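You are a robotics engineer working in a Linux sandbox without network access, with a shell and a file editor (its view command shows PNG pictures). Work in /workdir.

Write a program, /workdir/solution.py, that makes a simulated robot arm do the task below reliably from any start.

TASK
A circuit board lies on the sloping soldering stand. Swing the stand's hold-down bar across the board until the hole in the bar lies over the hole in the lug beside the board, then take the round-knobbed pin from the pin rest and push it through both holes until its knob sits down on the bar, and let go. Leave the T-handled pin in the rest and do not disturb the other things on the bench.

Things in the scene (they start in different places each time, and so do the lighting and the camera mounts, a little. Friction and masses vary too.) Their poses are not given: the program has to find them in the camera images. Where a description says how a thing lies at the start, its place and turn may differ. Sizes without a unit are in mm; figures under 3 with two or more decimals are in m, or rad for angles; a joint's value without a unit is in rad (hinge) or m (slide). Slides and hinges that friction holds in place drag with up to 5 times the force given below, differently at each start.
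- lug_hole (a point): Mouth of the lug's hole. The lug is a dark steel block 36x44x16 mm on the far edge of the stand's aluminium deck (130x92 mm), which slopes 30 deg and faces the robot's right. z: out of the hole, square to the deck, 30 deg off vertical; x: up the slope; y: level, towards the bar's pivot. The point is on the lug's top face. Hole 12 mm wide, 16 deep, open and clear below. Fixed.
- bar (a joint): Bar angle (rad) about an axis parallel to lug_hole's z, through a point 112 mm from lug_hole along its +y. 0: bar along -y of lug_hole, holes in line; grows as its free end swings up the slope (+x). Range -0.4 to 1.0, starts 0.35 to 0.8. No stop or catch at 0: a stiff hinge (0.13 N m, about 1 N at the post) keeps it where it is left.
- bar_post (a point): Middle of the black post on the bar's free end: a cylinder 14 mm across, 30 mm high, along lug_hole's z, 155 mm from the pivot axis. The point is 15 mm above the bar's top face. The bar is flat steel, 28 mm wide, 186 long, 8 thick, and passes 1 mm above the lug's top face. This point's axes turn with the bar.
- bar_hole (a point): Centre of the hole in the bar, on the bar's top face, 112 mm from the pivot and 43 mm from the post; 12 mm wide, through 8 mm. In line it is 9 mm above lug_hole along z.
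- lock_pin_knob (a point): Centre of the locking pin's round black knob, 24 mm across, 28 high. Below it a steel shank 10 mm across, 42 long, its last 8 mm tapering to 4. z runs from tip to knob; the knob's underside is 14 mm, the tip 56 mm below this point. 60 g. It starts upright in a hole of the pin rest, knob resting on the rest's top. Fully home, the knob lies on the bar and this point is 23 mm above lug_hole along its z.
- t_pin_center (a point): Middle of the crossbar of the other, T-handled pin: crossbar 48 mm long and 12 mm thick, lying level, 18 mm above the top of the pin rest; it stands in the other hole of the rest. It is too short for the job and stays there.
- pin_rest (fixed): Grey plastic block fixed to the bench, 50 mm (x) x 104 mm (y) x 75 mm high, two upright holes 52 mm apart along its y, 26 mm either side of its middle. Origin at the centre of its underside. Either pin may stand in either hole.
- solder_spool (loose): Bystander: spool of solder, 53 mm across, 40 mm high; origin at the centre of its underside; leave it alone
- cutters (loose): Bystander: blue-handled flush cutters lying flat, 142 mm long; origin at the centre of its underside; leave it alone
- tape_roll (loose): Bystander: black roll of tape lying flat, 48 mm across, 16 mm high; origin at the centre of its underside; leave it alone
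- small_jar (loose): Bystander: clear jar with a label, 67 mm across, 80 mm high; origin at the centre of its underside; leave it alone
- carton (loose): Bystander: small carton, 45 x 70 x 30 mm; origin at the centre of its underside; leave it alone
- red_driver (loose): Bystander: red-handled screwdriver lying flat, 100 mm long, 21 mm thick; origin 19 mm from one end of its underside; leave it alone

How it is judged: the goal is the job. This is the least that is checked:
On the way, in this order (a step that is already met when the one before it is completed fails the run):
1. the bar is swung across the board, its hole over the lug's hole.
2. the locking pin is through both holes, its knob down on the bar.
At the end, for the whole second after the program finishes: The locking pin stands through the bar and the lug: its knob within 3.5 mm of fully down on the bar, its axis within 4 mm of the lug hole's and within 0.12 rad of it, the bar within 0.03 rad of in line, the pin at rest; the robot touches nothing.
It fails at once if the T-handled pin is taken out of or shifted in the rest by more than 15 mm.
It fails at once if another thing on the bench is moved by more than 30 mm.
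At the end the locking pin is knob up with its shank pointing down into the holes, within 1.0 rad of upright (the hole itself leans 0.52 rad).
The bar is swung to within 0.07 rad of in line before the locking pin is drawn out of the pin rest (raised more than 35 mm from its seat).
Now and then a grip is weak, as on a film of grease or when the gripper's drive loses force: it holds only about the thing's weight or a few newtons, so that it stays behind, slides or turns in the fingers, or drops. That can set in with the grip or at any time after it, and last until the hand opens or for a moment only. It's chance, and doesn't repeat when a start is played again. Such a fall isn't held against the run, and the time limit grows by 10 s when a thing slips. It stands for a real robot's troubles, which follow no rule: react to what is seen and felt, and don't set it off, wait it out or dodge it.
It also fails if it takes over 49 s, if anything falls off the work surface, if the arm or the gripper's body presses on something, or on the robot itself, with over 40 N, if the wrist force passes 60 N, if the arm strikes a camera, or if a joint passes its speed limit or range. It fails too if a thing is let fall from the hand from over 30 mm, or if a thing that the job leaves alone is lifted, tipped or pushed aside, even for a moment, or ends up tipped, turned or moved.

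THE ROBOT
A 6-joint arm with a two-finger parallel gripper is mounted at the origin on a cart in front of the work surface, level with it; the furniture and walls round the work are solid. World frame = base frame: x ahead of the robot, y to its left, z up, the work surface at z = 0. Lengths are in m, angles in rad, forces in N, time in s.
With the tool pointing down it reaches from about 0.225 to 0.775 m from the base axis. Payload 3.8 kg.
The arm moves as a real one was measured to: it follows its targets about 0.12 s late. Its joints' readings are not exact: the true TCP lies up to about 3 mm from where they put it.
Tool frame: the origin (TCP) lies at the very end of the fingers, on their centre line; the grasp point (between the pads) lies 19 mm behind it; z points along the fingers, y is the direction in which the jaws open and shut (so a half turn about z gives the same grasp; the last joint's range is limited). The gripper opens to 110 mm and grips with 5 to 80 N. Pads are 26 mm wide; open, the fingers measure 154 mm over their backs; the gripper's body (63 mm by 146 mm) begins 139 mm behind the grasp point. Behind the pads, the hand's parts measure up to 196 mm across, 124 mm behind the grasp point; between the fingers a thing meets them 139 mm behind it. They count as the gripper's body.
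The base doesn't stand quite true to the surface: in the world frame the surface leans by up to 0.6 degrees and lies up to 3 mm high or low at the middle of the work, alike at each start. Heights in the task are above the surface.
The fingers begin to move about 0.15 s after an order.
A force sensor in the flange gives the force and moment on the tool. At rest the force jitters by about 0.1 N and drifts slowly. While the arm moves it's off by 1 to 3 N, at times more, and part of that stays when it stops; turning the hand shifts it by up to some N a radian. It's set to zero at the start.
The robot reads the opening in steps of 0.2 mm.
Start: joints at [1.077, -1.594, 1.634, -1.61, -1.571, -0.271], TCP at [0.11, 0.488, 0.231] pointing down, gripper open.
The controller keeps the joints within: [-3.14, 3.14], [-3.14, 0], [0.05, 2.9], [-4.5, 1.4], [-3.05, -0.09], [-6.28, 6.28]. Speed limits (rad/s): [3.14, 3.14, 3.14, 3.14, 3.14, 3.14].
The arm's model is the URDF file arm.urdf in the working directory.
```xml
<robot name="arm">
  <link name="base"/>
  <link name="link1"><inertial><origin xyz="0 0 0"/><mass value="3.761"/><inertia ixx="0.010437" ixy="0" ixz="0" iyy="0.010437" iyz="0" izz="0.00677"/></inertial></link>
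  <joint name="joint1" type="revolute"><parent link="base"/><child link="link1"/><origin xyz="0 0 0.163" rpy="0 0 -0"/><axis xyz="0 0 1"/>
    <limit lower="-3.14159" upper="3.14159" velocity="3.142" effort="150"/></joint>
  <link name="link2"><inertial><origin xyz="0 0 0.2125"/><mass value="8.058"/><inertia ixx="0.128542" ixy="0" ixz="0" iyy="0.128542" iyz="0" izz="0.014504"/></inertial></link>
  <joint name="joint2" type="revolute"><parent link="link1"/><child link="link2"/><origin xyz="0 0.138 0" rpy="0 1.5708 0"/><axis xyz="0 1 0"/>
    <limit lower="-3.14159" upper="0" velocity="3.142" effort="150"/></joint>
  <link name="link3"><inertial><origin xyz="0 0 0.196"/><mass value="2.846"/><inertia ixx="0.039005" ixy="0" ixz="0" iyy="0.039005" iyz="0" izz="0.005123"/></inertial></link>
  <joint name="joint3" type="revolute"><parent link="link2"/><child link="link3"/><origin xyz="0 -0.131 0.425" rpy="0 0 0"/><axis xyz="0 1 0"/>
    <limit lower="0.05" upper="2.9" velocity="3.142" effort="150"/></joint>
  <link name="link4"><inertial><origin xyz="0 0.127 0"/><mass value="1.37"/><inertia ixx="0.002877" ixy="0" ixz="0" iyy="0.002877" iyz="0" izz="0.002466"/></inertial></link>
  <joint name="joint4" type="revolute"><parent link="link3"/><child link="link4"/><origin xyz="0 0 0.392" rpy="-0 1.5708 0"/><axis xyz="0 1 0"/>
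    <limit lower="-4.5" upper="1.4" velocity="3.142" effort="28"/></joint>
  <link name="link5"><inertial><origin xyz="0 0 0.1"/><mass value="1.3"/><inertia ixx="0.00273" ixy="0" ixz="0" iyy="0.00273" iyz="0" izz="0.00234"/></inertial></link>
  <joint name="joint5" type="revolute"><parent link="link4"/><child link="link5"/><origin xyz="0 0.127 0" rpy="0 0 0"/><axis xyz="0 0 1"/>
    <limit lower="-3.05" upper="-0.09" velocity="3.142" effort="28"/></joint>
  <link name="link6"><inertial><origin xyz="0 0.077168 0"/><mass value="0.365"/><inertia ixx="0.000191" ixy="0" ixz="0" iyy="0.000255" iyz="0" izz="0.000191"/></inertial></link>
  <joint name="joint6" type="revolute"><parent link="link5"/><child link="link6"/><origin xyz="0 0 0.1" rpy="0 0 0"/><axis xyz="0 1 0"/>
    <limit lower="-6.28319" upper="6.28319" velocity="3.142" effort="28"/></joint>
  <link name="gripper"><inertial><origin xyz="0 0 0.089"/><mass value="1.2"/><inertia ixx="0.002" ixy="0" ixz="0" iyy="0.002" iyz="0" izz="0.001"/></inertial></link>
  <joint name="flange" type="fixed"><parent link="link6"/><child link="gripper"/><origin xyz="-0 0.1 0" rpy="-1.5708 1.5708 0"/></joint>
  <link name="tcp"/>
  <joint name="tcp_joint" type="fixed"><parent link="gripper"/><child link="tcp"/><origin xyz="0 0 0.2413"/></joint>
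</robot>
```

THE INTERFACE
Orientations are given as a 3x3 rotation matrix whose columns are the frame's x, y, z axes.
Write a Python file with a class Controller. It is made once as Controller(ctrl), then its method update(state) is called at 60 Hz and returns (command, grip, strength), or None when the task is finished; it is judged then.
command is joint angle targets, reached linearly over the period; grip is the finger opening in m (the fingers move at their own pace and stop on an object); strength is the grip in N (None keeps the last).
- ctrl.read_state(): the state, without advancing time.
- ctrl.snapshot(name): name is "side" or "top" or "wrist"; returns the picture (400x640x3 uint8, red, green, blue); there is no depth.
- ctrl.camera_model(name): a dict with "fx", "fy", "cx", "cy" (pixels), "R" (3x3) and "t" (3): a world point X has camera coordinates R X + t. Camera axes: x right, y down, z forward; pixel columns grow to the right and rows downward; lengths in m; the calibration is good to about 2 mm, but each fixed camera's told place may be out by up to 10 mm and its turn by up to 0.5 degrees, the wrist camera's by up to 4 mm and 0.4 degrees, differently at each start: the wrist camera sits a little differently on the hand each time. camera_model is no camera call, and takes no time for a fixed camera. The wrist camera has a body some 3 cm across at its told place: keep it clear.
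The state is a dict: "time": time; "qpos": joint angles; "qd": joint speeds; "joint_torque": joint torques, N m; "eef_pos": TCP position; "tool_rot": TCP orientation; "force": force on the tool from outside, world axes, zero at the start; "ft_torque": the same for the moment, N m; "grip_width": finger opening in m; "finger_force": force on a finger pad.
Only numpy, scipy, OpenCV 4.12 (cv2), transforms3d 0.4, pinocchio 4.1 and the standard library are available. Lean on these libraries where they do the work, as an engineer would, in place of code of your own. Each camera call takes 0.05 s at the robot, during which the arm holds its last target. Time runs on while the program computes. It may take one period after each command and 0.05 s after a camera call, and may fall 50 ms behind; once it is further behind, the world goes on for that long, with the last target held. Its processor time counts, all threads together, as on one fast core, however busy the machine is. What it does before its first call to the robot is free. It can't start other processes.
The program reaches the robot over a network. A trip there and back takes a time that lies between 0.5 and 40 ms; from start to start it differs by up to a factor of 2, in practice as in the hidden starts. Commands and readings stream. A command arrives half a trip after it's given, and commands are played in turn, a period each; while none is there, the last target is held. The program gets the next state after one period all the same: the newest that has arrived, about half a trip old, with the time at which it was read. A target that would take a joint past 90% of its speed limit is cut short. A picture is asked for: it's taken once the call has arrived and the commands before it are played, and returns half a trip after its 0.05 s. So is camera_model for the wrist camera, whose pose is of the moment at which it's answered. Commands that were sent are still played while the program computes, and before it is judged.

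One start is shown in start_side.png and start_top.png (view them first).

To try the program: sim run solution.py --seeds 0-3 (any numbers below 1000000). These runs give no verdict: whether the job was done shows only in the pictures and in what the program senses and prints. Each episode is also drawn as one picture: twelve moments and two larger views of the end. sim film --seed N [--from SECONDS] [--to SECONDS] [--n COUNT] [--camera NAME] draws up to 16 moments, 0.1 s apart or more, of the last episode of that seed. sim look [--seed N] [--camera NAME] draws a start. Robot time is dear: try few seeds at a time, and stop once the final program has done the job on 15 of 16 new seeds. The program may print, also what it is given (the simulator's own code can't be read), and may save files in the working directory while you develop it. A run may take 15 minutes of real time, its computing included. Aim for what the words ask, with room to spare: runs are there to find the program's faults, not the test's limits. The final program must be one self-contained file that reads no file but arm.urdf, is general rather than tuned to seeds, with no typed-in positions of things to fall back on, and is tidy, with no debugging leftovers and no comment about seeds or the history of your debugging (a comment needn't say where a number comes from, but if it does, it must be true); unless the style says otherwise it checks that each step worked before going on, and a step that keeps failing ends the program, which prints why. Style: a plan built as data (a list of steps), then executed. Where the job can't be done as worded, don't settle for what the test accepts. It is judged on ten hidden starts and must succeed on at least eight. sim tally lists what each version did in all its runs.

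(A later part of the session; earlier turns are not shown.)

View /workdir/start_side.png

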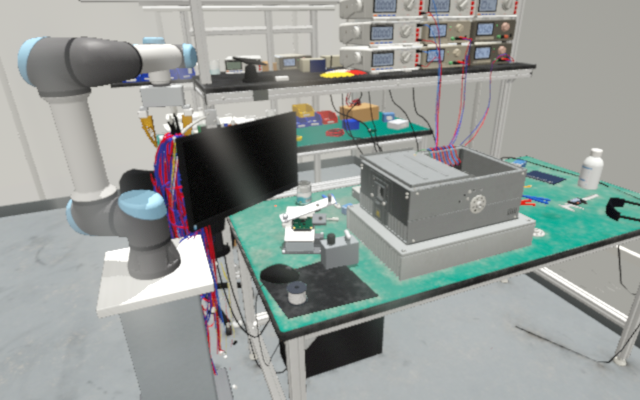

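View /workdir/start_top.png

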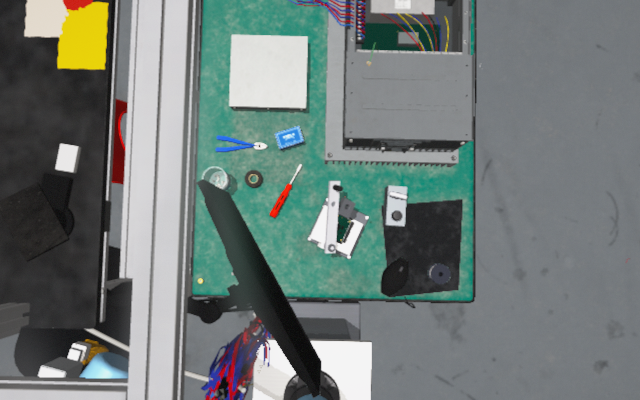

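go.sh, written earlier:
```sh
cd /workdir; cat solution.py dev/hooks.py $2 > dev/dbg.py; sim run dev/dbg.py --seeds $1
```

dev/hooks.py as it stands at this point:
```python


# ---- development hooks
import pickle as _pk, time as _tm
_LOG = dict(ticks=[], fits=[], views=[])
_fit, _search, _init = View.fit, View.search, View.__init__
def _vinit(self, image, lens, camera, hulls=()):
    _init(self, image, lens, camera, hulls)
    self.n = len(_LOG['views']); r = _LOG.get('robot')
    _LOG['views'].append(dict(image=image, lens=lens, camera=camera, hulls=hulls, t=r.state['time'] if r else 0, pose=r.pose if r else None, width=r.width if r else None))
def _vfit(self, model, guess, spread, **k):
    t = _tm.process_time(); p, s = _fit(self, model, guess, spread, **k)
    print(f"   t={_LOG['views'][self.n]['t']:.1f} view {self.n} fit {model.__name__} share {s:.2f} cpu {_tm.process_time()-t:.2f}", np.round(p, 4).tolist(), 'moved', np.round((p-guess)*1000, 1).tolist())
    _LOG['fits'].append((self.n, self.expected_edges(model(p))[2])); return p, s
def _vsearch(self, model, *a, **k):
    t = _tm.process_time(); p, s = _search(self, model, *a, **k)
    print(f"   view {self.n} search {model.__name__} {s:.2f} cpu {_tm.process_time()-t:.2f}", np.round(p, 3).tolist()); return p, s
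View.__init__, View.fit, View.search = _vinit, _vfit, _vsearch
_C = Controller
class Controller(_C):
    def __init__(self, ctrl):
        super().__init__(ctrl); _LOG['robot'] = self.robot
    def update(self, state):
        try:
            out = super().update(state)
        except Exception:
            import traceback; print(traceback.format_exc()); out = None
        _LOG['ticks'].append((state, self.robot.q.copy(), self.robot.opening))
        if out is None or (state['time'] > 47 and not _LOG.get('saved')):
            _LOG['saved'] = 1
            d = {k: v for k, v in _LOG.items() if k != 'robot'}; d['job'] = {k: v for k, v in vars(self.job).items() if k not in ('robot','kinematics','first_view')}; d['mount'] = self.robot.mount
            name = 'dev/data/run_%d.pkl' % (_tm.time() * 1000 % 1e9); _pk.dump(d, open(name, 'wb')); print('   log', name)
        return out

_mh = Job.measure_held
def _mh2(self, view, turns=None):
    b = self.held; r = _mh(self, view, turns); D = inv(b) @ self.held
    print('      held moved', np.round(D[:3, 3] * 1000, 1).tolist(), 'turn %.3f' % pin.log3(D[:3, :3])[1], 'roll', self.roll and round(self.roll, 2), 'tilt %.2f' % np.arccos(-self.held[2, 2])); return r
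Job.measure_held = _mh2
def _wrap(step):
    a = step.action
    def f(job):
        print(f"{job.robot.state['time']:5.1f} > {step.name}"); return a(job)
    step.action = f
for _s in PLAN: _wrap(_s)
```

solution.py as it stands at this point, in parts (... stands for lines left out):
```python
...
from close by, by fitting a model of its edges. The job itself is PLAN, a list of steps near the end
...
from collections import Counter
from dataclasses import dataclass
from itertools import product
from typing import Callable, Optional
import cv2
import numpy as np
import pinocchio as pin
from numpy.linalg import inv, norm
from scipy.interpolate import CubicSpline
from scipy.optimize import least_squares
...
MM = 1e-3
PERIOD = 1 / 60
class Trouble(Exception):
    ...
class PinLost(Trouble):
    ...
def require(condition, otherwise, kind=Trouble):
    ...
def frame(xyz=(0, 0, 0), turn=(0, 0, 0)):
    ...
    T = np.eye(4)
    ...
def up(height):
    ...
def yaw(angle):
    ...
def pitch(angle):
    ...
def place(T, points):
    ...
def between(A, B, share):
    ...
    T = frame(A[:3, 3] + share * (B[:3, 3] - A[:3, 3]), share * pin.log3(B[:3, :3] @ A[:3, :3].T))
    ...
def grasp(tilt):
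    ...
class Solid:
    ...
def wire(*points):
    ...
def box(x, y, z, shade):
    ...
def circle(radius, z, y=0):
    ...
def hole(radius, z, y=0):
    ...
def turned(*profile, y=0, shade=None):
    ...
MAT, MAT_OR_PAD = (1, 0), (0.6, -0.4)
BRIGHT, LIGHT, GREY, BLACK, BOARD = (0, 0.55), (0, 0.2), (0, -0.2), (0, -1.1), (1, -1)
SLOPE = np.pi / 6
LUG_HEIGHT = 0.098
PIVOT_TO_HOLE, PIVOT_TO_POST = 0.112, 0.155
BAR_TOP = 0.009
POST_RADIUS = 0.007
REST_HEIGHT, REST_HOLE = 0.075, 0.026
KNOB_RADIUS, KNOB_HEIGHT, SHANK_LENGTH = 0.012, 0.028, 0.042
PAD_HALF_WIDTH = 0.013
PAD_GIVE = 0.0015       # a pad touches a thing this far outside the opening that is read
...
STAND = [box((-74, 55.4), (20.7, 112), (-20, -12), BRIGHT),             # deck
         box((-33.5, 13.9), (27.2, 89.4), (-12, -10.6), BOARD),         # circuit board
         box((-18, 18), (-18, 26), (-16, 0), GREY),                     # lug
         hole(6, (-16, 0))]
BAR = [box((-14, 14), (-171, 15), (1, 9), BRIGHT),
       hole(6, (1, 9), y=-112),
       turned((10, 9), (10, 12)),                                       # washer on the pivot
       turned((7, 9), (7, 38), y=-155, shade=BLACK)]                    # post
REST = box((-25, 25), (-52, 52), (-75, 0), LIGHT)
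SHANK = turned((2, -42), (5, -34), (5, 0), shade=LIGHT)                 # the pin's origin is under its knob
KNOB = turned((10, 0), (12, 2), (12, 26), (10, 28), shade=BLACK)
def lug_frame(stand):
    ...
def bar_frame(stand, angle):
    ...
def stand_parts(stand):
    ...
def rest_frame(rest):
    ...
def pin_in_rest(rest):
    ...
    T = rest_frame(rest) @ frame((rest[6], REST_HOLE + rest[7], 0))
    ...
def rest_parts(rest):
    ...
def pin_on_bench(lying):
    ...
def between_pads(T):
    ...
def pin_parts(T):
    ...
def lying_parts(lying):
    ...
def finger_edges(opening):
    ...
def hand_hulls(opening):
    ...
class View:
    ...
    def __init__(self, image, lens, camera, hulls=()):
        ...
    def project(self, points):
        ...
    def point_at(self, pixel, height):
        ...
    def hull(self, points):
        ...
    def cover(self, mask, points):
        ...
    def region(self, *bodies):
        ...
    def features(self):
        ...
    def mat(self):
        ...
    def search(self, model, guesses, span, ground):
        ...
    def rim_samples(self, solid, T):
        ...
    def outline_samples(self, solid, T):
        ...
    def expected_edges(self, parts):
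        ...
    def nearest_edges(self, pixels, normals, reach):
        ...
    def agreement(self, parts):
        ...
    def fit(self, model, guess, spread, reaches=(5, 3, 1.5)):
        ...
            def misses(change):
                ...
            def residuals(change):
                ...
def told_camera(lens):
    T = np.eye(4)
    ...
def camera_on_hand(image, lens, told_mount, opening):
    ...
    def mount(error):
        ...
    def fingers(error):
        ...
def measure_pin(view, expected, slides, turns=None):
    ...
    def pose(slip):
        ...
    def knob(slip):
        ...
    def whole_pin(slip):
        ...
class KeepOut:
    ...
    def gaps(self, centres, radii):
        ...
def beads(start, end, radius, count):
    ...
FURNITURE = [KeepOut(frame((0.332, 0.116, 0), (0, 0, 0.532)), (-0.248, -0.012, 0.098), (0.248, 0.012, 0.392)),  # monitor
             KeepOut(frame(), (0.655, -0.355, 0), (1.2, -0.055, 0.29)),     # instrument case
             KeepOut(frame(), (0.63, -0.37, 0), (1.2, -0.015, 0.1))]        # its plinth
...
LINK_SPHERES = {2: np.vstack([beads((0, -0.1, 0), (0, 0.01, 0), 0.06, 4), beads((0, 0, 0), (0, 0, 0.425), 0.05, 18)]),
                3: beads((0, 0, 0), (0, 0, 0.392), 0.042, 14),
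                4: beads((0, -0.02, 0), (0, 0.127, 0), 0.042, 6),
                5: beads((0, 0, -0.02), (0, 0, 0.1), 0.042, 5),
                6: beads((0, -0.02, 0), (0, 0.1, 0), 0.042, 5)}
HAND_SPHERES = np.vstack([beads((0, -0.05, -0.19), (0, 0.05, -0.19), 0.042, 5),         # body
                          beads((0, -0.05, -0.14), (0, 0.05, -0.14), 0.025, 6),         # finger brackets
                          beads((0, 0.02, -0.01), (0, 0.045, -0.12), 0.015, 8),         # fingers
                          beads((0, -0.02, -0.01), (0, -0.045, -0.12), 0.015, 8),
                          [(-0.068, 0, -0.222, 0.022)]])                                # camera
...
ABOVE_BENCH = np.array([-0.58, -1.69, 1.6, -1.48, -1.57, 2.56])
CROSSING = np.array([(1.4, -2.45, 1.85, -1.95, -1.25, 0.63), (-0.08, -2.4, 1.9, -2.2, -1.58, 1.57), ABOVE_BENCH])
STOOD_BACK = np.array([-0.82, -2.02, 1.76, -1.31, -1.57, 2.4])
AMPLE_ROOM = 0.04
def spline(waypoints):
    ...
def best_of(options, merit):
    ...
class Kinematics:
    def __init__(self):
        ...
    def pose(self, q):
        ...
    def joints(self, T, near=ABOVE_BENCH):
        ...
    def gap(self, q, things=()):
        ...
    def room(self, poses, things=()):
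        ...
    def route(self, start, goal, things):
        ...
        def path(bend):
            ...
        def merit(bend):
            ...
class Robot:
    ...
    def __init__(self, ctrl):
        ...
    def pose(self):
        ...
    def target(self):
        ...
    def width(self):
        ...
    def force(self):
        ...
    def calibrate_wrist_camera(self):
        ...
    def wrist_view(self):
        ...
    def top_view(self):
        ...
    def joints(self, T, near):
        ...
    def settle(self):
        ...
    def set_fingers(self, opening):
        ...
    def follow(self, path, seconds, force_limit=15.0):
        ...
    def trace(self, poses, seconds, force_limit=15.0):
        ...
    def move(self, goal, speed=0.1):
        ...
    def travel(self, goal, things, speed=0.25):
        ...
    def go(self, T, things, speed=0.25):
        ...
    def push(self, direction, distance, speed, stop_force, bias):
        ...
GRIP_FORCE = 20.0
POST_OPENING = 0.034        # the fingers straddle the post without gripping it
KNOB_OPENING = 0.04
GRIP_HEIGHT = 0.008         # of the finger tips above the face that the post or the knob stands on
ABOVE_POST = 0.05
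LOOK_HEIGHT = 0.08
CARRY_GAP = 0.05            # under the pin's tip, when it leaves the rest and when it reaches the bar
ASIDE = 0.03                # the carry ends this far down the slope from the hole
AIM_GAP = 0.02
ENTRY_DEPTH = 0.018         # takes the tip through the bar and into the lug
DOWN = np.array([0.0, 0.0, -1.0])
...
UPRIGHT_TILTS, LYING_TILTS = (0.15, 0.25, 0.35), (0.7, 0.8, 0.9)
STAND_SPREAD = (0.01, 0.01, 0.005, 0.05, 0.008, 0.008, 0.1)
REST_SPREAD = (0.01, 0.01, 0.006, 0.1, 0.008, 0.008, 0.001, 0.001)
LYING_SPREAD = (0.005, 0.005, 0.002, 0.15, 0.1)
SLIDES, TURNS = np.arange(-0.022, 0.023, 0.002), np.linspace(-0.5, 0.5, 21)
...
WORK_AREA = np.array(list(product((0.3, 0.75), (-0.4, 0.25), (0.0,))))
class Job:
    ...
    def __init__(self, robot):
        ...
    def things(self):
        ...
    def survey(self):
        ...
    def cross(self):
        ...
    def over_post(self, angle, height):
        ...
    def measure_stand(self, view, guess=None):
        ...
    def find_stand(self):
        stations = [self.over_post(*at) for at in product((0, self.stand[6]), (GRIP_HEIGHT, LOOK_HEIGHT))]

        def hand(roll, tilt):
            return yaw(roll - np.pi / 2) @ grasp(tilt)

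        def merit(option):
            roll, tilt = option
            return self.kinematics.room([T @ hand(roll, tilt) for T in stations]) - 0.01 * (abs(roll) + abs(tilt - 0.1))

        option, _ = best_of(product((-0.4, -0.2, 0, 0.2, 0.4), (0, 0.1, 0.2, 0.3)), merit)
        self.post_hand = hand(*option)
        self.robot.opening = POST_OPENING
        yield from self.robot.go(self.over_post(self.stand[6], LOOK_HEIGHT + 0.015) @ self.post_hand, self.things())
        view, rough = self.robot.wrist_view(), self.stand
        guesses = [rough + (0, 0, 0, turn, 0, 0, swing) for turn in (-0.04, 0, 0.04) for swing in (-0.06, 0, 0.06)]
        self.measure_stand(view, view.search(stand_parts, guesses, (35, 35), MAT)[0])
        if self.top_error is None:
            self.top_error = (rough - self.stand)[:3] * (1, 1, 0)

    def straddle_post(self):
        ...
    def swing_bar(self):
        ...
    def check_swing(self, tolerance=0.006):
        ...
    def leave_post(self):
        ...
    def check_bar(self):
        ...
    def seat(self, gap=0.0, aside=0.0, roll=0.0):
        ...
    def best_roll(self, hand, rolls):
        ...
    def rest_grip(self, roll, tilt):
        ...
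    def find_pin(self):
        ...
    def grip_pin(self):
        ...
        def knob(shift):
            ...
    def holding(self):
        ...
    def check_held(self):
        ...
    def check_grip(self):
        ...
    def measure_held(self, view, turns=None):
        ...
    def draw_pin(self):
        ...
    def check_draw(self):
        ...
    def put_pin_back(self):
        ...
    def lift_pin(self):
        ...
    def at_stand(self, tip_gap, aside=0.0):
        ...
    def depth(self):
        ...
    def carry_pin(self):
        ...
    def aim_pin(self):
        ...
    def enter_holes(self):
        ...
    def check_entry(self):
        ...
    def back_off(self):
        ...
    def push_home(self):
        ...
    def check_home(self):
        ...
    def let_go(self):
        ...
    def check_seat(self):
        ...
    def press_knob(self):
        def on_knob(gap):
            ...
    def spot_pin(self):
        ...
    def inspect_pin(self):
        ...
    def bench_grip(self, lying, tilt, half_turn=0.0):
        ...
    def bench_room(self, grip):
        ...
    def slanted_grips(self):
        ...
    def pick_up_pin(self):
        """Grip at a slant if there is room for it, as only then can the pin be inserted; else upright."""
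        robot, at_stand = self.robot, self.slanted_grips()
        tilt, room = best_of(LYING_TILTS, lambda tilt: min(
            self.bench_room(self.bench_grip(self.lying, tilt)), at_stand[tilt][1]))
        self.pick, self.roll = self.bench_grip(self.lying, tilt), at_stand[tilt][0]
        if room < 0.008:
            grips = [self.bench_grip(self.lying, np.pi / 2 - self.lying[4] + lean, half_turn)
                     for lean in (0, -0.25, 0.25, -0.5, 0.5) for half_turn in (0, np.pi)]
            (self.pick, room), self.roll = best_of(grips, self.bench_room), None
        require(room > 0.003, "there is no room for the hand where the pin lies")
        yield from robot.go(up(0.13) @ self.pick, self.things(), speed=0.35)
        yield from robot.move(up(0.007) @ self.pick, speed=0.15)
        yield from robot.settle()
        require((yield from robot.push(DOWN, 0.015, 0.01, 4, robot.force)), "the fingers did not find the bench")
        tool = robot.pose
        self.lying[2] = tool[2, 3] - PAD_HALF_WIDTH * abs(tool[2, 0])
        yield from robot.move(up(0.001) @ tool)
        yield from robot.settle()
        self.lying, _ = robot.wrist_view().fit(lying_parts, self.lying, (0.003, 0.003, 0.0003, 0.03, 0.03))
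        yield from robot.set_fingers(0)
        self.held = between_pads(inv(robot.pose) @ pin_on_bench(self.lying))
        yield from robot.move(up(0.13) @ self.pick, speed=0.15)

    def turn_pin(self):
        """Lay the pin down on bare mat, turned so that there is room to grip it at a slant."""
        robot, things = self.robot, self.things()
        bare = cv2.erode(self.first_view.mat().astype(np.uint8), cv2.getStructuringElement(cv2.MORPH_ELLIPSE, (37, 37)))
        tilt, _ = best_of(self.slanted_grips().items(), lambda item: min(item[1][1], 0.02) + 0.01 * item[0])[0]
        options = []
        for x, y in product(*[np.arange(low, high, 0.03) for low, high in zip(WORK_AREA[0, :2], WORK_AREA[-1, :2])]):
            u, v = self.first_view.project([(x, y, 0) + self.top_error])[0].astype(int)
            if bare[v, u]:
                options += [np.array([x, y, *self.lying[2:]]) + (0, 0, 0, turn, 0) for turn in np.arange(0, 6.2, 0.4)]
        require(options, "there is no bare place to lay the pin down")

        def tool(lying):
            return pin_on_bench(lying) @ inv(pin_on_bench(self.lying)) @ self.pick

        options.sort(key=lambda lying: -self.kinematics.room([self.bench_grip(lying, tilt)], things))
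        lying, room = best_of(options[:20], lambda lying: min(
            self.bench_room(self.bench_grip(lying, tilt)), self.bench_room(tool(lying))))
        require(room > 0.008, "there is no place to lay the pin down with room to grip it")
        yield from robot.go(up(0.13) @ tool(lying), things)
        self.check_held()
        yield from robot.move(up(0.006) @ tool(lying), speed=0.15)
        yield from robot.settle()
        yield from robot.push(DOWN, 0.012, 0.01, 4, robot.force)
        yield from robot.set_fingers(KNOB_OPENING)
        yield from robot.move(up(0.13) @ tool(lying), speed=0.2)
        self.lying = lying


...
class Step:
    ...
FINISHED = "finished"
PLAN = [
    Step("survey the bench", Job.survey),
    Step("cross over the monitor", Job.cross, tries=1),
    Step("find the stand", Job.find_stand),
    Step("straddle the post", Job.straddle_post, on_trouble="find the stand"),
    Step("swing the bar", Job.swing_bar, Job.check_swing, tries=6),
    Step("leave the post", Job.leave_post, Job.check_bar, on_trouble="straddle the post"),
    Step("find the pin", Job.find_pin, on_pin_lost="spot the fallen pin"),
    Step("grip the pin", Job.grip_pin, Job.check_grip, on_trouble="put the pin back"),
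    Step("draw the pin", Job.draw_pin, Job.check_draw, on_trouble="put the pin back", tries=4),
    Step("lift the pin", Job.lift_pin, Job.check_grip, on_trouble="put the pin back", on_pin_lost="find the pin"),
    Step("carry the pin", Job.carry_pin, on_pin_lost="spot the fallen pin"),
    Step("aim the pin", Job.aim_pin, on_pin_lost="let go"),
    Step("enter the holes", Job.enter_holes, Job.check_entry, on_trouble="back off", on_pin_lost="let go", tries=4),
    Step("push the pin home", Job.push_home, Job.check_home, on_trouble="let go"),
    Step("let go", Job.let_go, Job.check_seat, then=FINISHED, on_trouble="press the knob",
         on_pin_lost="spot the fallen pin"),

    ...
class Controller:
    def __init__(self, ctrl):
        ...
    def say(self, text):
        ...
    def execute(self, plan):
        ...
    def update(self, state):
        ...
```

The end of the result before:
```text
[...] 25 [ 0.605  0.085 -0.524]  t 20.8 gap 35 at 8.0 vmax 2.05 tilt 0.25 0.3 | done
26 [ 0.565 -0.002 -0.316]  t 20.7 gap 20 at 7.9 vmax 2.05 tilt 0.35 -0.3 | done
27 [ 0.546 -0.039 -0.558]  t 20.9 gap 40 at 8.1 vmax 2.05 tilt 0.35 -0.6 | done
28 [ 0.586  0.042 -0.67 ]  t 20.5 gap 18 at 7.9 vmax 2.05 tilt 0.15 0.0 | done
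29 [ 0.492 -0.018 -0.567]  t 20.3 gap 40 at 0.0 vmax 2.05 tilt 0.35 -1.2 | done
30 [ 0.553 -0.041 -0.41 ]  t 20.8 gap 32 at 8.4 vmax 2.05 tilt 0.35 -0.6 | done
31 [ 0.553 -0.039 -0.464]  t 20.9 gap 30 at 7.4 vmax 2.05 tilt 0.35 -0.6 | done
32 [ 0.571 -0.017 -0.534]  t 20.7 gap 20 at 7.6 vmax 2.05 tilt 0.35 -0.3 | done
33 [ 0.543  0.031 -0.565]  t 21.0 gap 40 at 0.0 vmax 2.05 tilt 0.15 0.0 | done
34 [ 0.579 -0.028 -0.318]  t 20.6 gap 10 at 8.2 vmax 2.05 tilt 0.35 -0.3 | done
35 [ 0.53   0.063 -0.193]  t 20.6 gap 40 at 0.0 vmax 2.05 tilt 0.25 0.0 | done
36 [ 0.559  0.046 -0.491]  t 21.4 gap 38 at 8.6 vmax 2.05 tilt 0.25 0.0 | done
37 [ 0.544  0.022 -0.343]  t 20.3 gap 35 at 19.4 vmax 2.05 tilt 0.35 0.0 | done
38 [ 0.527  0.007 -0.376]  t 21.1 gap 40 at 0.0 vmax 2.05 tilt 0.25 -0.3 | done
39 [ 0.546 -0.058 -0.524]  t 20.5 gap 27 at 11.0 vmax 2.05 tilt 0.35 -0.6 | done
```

```bash
cd /workdir; sed -i 's/product((0, self.stand\[6\]), (GRIP_HEIGHT, LOOK_HEIGHT))/product(np.linspace(0, self.stand[6], 3), (GRIP_HEIGHT, LOOK_HEIGHT))/' solution.py; time python3 dev/dry.py drop
```

```text
0 [ 0.553 -0.09  -0.714] [ 0.543 -0.161  0.002  2.818  0.   ] t 23.5 gap 33 at 19.5 vmax 2.05 tilt 0.35 None |  pick up the fallen pin: there is no room for the hand where the pin lies
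1 [ 0.576  0.084 -0.164] [ 0.534 -0.073  0.002  0.311  0.   ] t 39.7 gap 33 at 16.5 vmax 2.05 tilt 0.80 -1.72 | done
2 [ 0.577 -0.034 -0.631] [ 0.556 -0.159  0.002 -1.069  0.   ] t 44.9 gap 18 at 7.5 vmax 2.05 tilt 0.90 -1.4 | done
3 [ 0.552  0.006 -0.368] [ 0.551 -0.138  0.002 -0.608  0.19 ] t 39.5 gap 32 at 6.9 vmax 2.05 tilt 0.80 -1.56 | done
4 [ 0.55   0.076 -0.639] [ 0.493 -0.107  0.002 -1.379  0.   ] t 41.4 gap 18 at 26.8 vmax 2.05 tilt 0.80 -1.72 | done
5 [ 0.665  0.115 -0.538] [ 0.506 -0.004  0.002  0.259  0.   ] t 42.1 gap 25 at 4.8 vmax 2.05 tilt 0.70 -1.56 | done
6 [ 0.547 -0.024 -0.525] [ 0.536 -0.128  0.002 -2.412  0.   ] t 44.2 gap 8 at 20.9 vmax 2.05 tilt 0.90 -1.4 | done
7 [ 0.569  0.044 -0.567] [ 0.6   -0.056  0.002 -2.891  0.19 ] t 31.2 gap 16 at 21.1 vmax 2.05 tilt 0.80 -1.56 | done
8 [ 0.527  0.062 -0.254] [ 0.455 -0.088  0.002  0.888  0.19 ] t 31.1 gap 33 at 16.7 vmax 2.05 tilt 0.80 -1.72 | done
9 [ 0.564 -0.016 -0.301] [ 0.535 -0.146  0.002  0.06   0.19 ] t 22.6 gap 20 at 7.8 vmax 2.05 tilt 0.35 None |  pick up the fallen pin: there is no room for the hand where the pin lies
10 [ 0.544  0.025 -0.601] [ 0.502 -0.098  0.002  2.007  0.   ] t 40.4 gap 33 at 15.6 vmax 2.05 tilt 0.80 -1.56 | done
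11 [ 0.569  0.003 -0.712] [ 0.479 -0.085  0.002 -1.938  0.19 ] t 29.4 gap 15 at 20.1 vmax 2.05 tilt 0.90 -1.4 | done
12 [ 0.572  0.036 -0.634] [ 0.474 -0.113  0.002  2.365  0.   ] t 42.7 gap 25 at 7.5 vmax 2.05 tilt 0.90 -1.56 | done
13 [ 0.681  0.12  -0.536] [ 0.592 -0.101  0.002  1.381  0.   ] t 26.5 gap 17 at 13.6 vmax 2.05 tilt 0.35 None |  pick up the fallen pin: there is no room for the hand where the pin lies
14 [ 0.541 -0.059 -0.219] [ 0.524 -0.164  0.002  0.875  0.19 ] t 22.1 gap 33 at 18.2 vmax 2.05 tilt 0.35 None |  pick up the fallen pin: there is no room for the hand where the pin lies
15 [ 0.578  0.033 -0.679] [ 0.519 -0.03   0.002  2.479  0.19 ] t 23.1 gap 22 at 7.8 vmax 2.05 tilt 0.15 None |  pick up the fallen pin: there is no room for the hand where the pin lies
16 [ 0.557  0.048 -0.506] [ 0.535 -0.096  0.002  1.089  0.   ] t 42.1 gap 33 at 16.3 vmax 2.05 tilt 0.80 -1.56 | done
17 [ 0.546  0.007 -0.491] [ 0.5   -0.102  0.002 -1.598  0.19 ] t 40.5 gap 33 at 15.4 vmax 2.05 tilt 0.80 -1.56 | done
18 [ 0.595  0.057 -0.66 ] [ 0.472 -0.071  0.002 -2.746  0.19 ] t 32.0 gap 24 at 8.7 vmax 2.05 tilt 0.90 -1.56 | done
19 [ 0.528  0.022 -0.655] [ 0.532 -0.115  0.002  1.202  0.19 ] t 39.3 gap 27 at 24.4 vmax 2.05 tilt 0.70 -1.56 | done
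20 [ 0.536 -0.014 -0.402] [ 0.52  -0.152  0.002 -1.492  0.19 ] t 44.1 gap 33 at 15.9 vmax 2.05 tilt 0.90 -1.56 | done
21 [ 0.51   0.04  -0.689] [ 0.52  -0.133  0.002  1.415  0.   ] t 44.6 gap 33 at 17.9 vmax 2.05 tilt 0.80 -1.56 | done
22 [ 0.584  0.063 -0.36 ] [ 0.524 -0.055  0.002  0.83   0.   ] t 40.1 gap 28 at 8.4 vmax 2.05 tilt 0.70 -1.56 | done
23 [ 0.579 -0.019 -0.678] [ 0.553 -0.144  0.002  3.116  0.19 ] t 22.8 gap 17 at 7.5 vmax 2.05 tilt 0.25 None |  pick up the fallen pin: there is no room for the hand where the pin lies
24 [ 0.626  0.068 -0.432] [ 0.55  -0.13   0.002 -1.521  0.19 ] t 24.1 gap 20 at 23.6 vmax 2.05 tilt 1.88 None |  turn the fallen pin: there is no place to lay the pin down with room to grip it
25 [ 0.605  0.085 -0.524] [ 0.543 -0.037  0.002 -0.497  0.19 ] t 39.7 gap 27 at 24.9 vmax 2.05 tilt 0.90 -1.72 | done
26 [ 0.565 -0.002 -0.316] [ 0.492 -0.103  0.002  2.133  0.19 ] t 40.6 gap 18 at 25.3 vmax 2.05 tilt 0.70 -1.4 | done
27 [ 0.546 -0.039 -0.558] [ 0.554 -0.109  0.002 -2.451  0.19 ] t 23.5 gap 33 at 16.5 vmax 2.05 tilt 0.35 None |  pick up the fallen pin: there is no room for the hand where the pin lies
28 [ 0.586  0.042 -0.67 ] [ 0.548 -0.114  0.002 -1.174  0.19 ] t 22.2 gap 14 at 19.1 vmax 2.05 tilt 1.88 None |  turn the fallen pin: there is no place to lay the pin down with room to grip it
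29 [ 0.492 -0.018 -0.567] [ 0.42  -0.1    0.002  1.628  0.19 ] t 41.4 gap 25 at 24.3 vmax 2.05 tilt 0.90 -1.56 | done
30 [ 0.553 -0.041 -0.41 ] [ 0.519 -0.163  0.002  0.002  0.19 ] t 22.9 gap 32 at 8.4 vmax 2.05 tilt 0.35 None |  pick up the fallen pin: there is no room for the hand where the pin lies
31 [ 0.553 -0.039 -0.464] [ 0.558 -0.149  0.002  0.038  0.   ] t 23.6 gap 33 at 16.4 vmax 2.05 tilt 0.35 None |  pick up the fallen pin: there is no room for the hand where the pin lies
32 [ 0.571 -0.017 -0.534] [ 0.51  -0.111  0.002  0.161  0.19 ] t 22.5 gap 20 at 7.6 vmax 2.05 tilt 0.35 None |  pick up the fallen pin: there is no room for the hand where the pin lies
33 [ 0.543  0.031 -0.565] [ 0.512 -0.068  0.002  2.179  0.   ] t 41.7 gap 30 at 20.2 vmax 2.05 tilt 0.90 -1.56 | done
34 [ 0.579 -0.028 -0.318] [ 0.637 -0.146  0.002 -0.675  0.19 ] t 23.2 gap 10 at 8.2 vmax 2.05 tilt 0.35 None |  pick up the fallen pin: there is no room for the hand where the pin lies
35 [ 0.53   0.063 -0.193] [ 0.51  -0.088  0.002  0.787  0.   ] t 39.8 gap 33 at 15.8 vmax 2.05 tilt 0.70 -1.72 | done
36 [ 0.559  0.046 -0.491] [ 0.503 -0.091  0.002 -0.656  0.19 ] t 40.7 gap 32 at 25.7 vmax 2.05 tilt 0.70 -1.56 | done
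37 [ 0.544  0.022 -0.343] [ 0.582 -0.119  0.002 -0.881  0.19 ] t 44.9 gap 15 at 27.5 vmax 2.05 tilt 0.90 -1.72 | done
38 [ 0.527  0.007 -0.376] [ 0.482 -0.109  0.002  0.024  0.   ] t 43.7 gap 30 at 22.1 vmax 2.05 tilt 0.90 -1.72 | done
39 [ 0.546 -0.058 -0.524] [ 0.564 -0.172  0.002  1.559  0.   ] t 23.2 gap 27 at 11.0 vmax 2.05 tilt 0.35 None |  pick up the fallen pin: there is no room for the hand where the pin lies

real	1m28.173s
user	1m26.491s
sys	0m1.726s
```

```bash
cd /workdir; python3 - <<'E'
s=open('solution.py').read()
def rep(a,b):
    global s
    assert s.count(a)==1,(s.count(a),a)
    s=s.replace(a,b)
rep("options[:20]","options[:60]")
rep('''            (self.pick, room), self.roll = best_of(grips, self.bench_room), None
''','''            (self.pick, room), self.roll = best_of(grips, lambda T: min(self.bench_room(T), 0.02)), None
''')
open('solution.py','w').write(s)
s=open('dev/hooks.py').read()
s=s.replace('''np.round(p, 4).tolist(), 'moved', np.round((p-guess)*1000, 1).tolist())''','''np.round(p*1000, 1).tolist())''').replace('''    print(f"   view {self.n} search''','''    if self.n > 1: print(f"   view {self.n} search''')
open('dev/hooks.py','w').write(s)
E
cat > dev/drop.py <<'E'
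_C2 = Controller
class Controller(_C2):
    t0 = None
    def update(self, state):
        out = super().update(state)
        j = self.job
        if out is not None and j.held is not None and self.t0 is None and state['eef_pos'][1] > j.rest[1] + 0.5 * (j.stand[1] - 0.1 - j.rest[1]) + 0.02:
            self.t0 = state['time']; print('   injected drop', self.t0, state['eef_pos'])
        if out is not None and self.t0 is not None and state['time'] < self.t0 + 0.25:
            return out[0], 0.03, out[2]
        return out
E
for s in 0 21 34; do bash dev/go.sh $s | grep -v '>' & done; wait; bash dev/go.sh 5 dev/drop.py
```

```text
seed 0: ran (1.42 s)
  peaks (forces smoothed over 0.04 s; joint_speed as a share of its limit): {'wrist_N': 0.04, 'joint_speed': 0.0}
  printed:
       t=0.0 view 0 fit fingers share 0.98 cpu 0.02 [-0.5, -0.5, -0.7, 4.1, 2.5, 6.1]
    Traceback (most recent call last):
      File "/workdir/dev/dbg.py", line 1196, in update
        out = super().update(state)
      File "/workdir/dev/dbg.py", line 1168, in update
        next(self.periods)
        ~~~~^^^^^^^^^^^^^^
      File "/workdir/dev/dbg.py", line 1151, in execute
        yield from step.action(self.job)
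      File "/workdir/dev/dbg.py", line 723, in survey
        stand, _ = view.search(stand_parts, guesses, span, MAT)
        ^^^^^^^^
    TypeError: cannot unpack non-iterable NoneType object
    
       log dev/data/run_219816556.pkl
1 run
seed 34: ran (1.49 s, 0.07 s of it while the program computed)
  peaks (forces smoothed over 0.04 s; joint_speed as a share of its limit): {'wrist_N': 0.04, 'joint_speed': 0.0}
  printed:
       t=0.0 view 0 fit fingers share 1.00 cpu 0.03 [2.7, -0.8, -0.9, 2.5, -2.5, 3.6]
    Traceback (most recent call last):
      File "/workdir/dev/dbg.py", line 1196, in update
        out = super().update(state)
      File "/workdir/dev/dbg.py", line 1168, in update
        next(self.periods)
        ~~~~^^^^^^^^^^^^^^
      File "/workdir/dev/dbg.py", line 1151, in execute
        yield from step.action(self.job)
      File "/workdir/dev/dbg.py", line 723, in survey
        stand, _ = view.search(stand_parts, guesses, span, MAT)
        ^^^^^^^^
    TypeError: cannot unpack non-iterable NoneType object
    
       log dev/data/run_219819853.pkl
1 run
seed 21: ran (1.49 s, 0.07 s of it while the program computed)
  peaks (forces smoothed over 0.04 s; joint_speed as a share of its limit): {'wrist_N': 0.04, 'joint_speed': 0.0}
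  printed:
       t=0.0 view 0 fit fingers share 0.99 cpu 0.03 [1.1, 2.4, 0.5, 1.6, -3.3, 3.3]
    Traceback (most recent call last):
      File "/workdir/dev/dbg.py", line 1196, in update
        out = super().update(state)
      File "/workdir/dev/dbg.py", line 1168, in update
        next(self.periods)
        ~~~~^^^^^^^^^^^^^^
      File "/workdir/dev/dbg.py", line 1151, in execute
        yield from step.action(self.job)
      File "/workdir/dev/dbg.py", line 723, in survey
        stand, _ = view.search(stand_parts, guesses, span, MAT)
        ^^^^^^^^
    TypeError: cannot unpack non-iterable NoneType object
    
       log dev/data/run_219819554.pkl
1 run
seed 5: ran (1.42 s)
  peaks (forces smoothed over 0.04 s; joint_speed as a share of its limit): {'wrist_N': 0.04, 'joint_speed': 0.0}
  printed:
      0.0 > survey the bench
       t=0.0 view 0 fit fingers share 0.98 cpu 0.02 [0.1, 4.4, -0.9, 1.2, -1.7, 0.9]
    Traceback (most recent call last):
      File "/workdir/dev/dbg.py", line 1196, in update
        out = super().update(state)
      File "/workdir/dev/dbg.py", line 1168, in update
        next(self.periods)
        ~~~~^^^^^^^^^^^^^^
      File "/workdir/dev/dbg.py", line 1151, in execute
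        yield from step.action(self.job)
      File "/workdir/dev/dbg.py", line 723, in survey
        stand, _ = view.search(stand_parts, guesses, span, MAT)
        ^^^^^^^^
    TypeError: cannot unpack non-iterable NoneType object
    
       log dev/data/run_219823075.pkl
1 run
```

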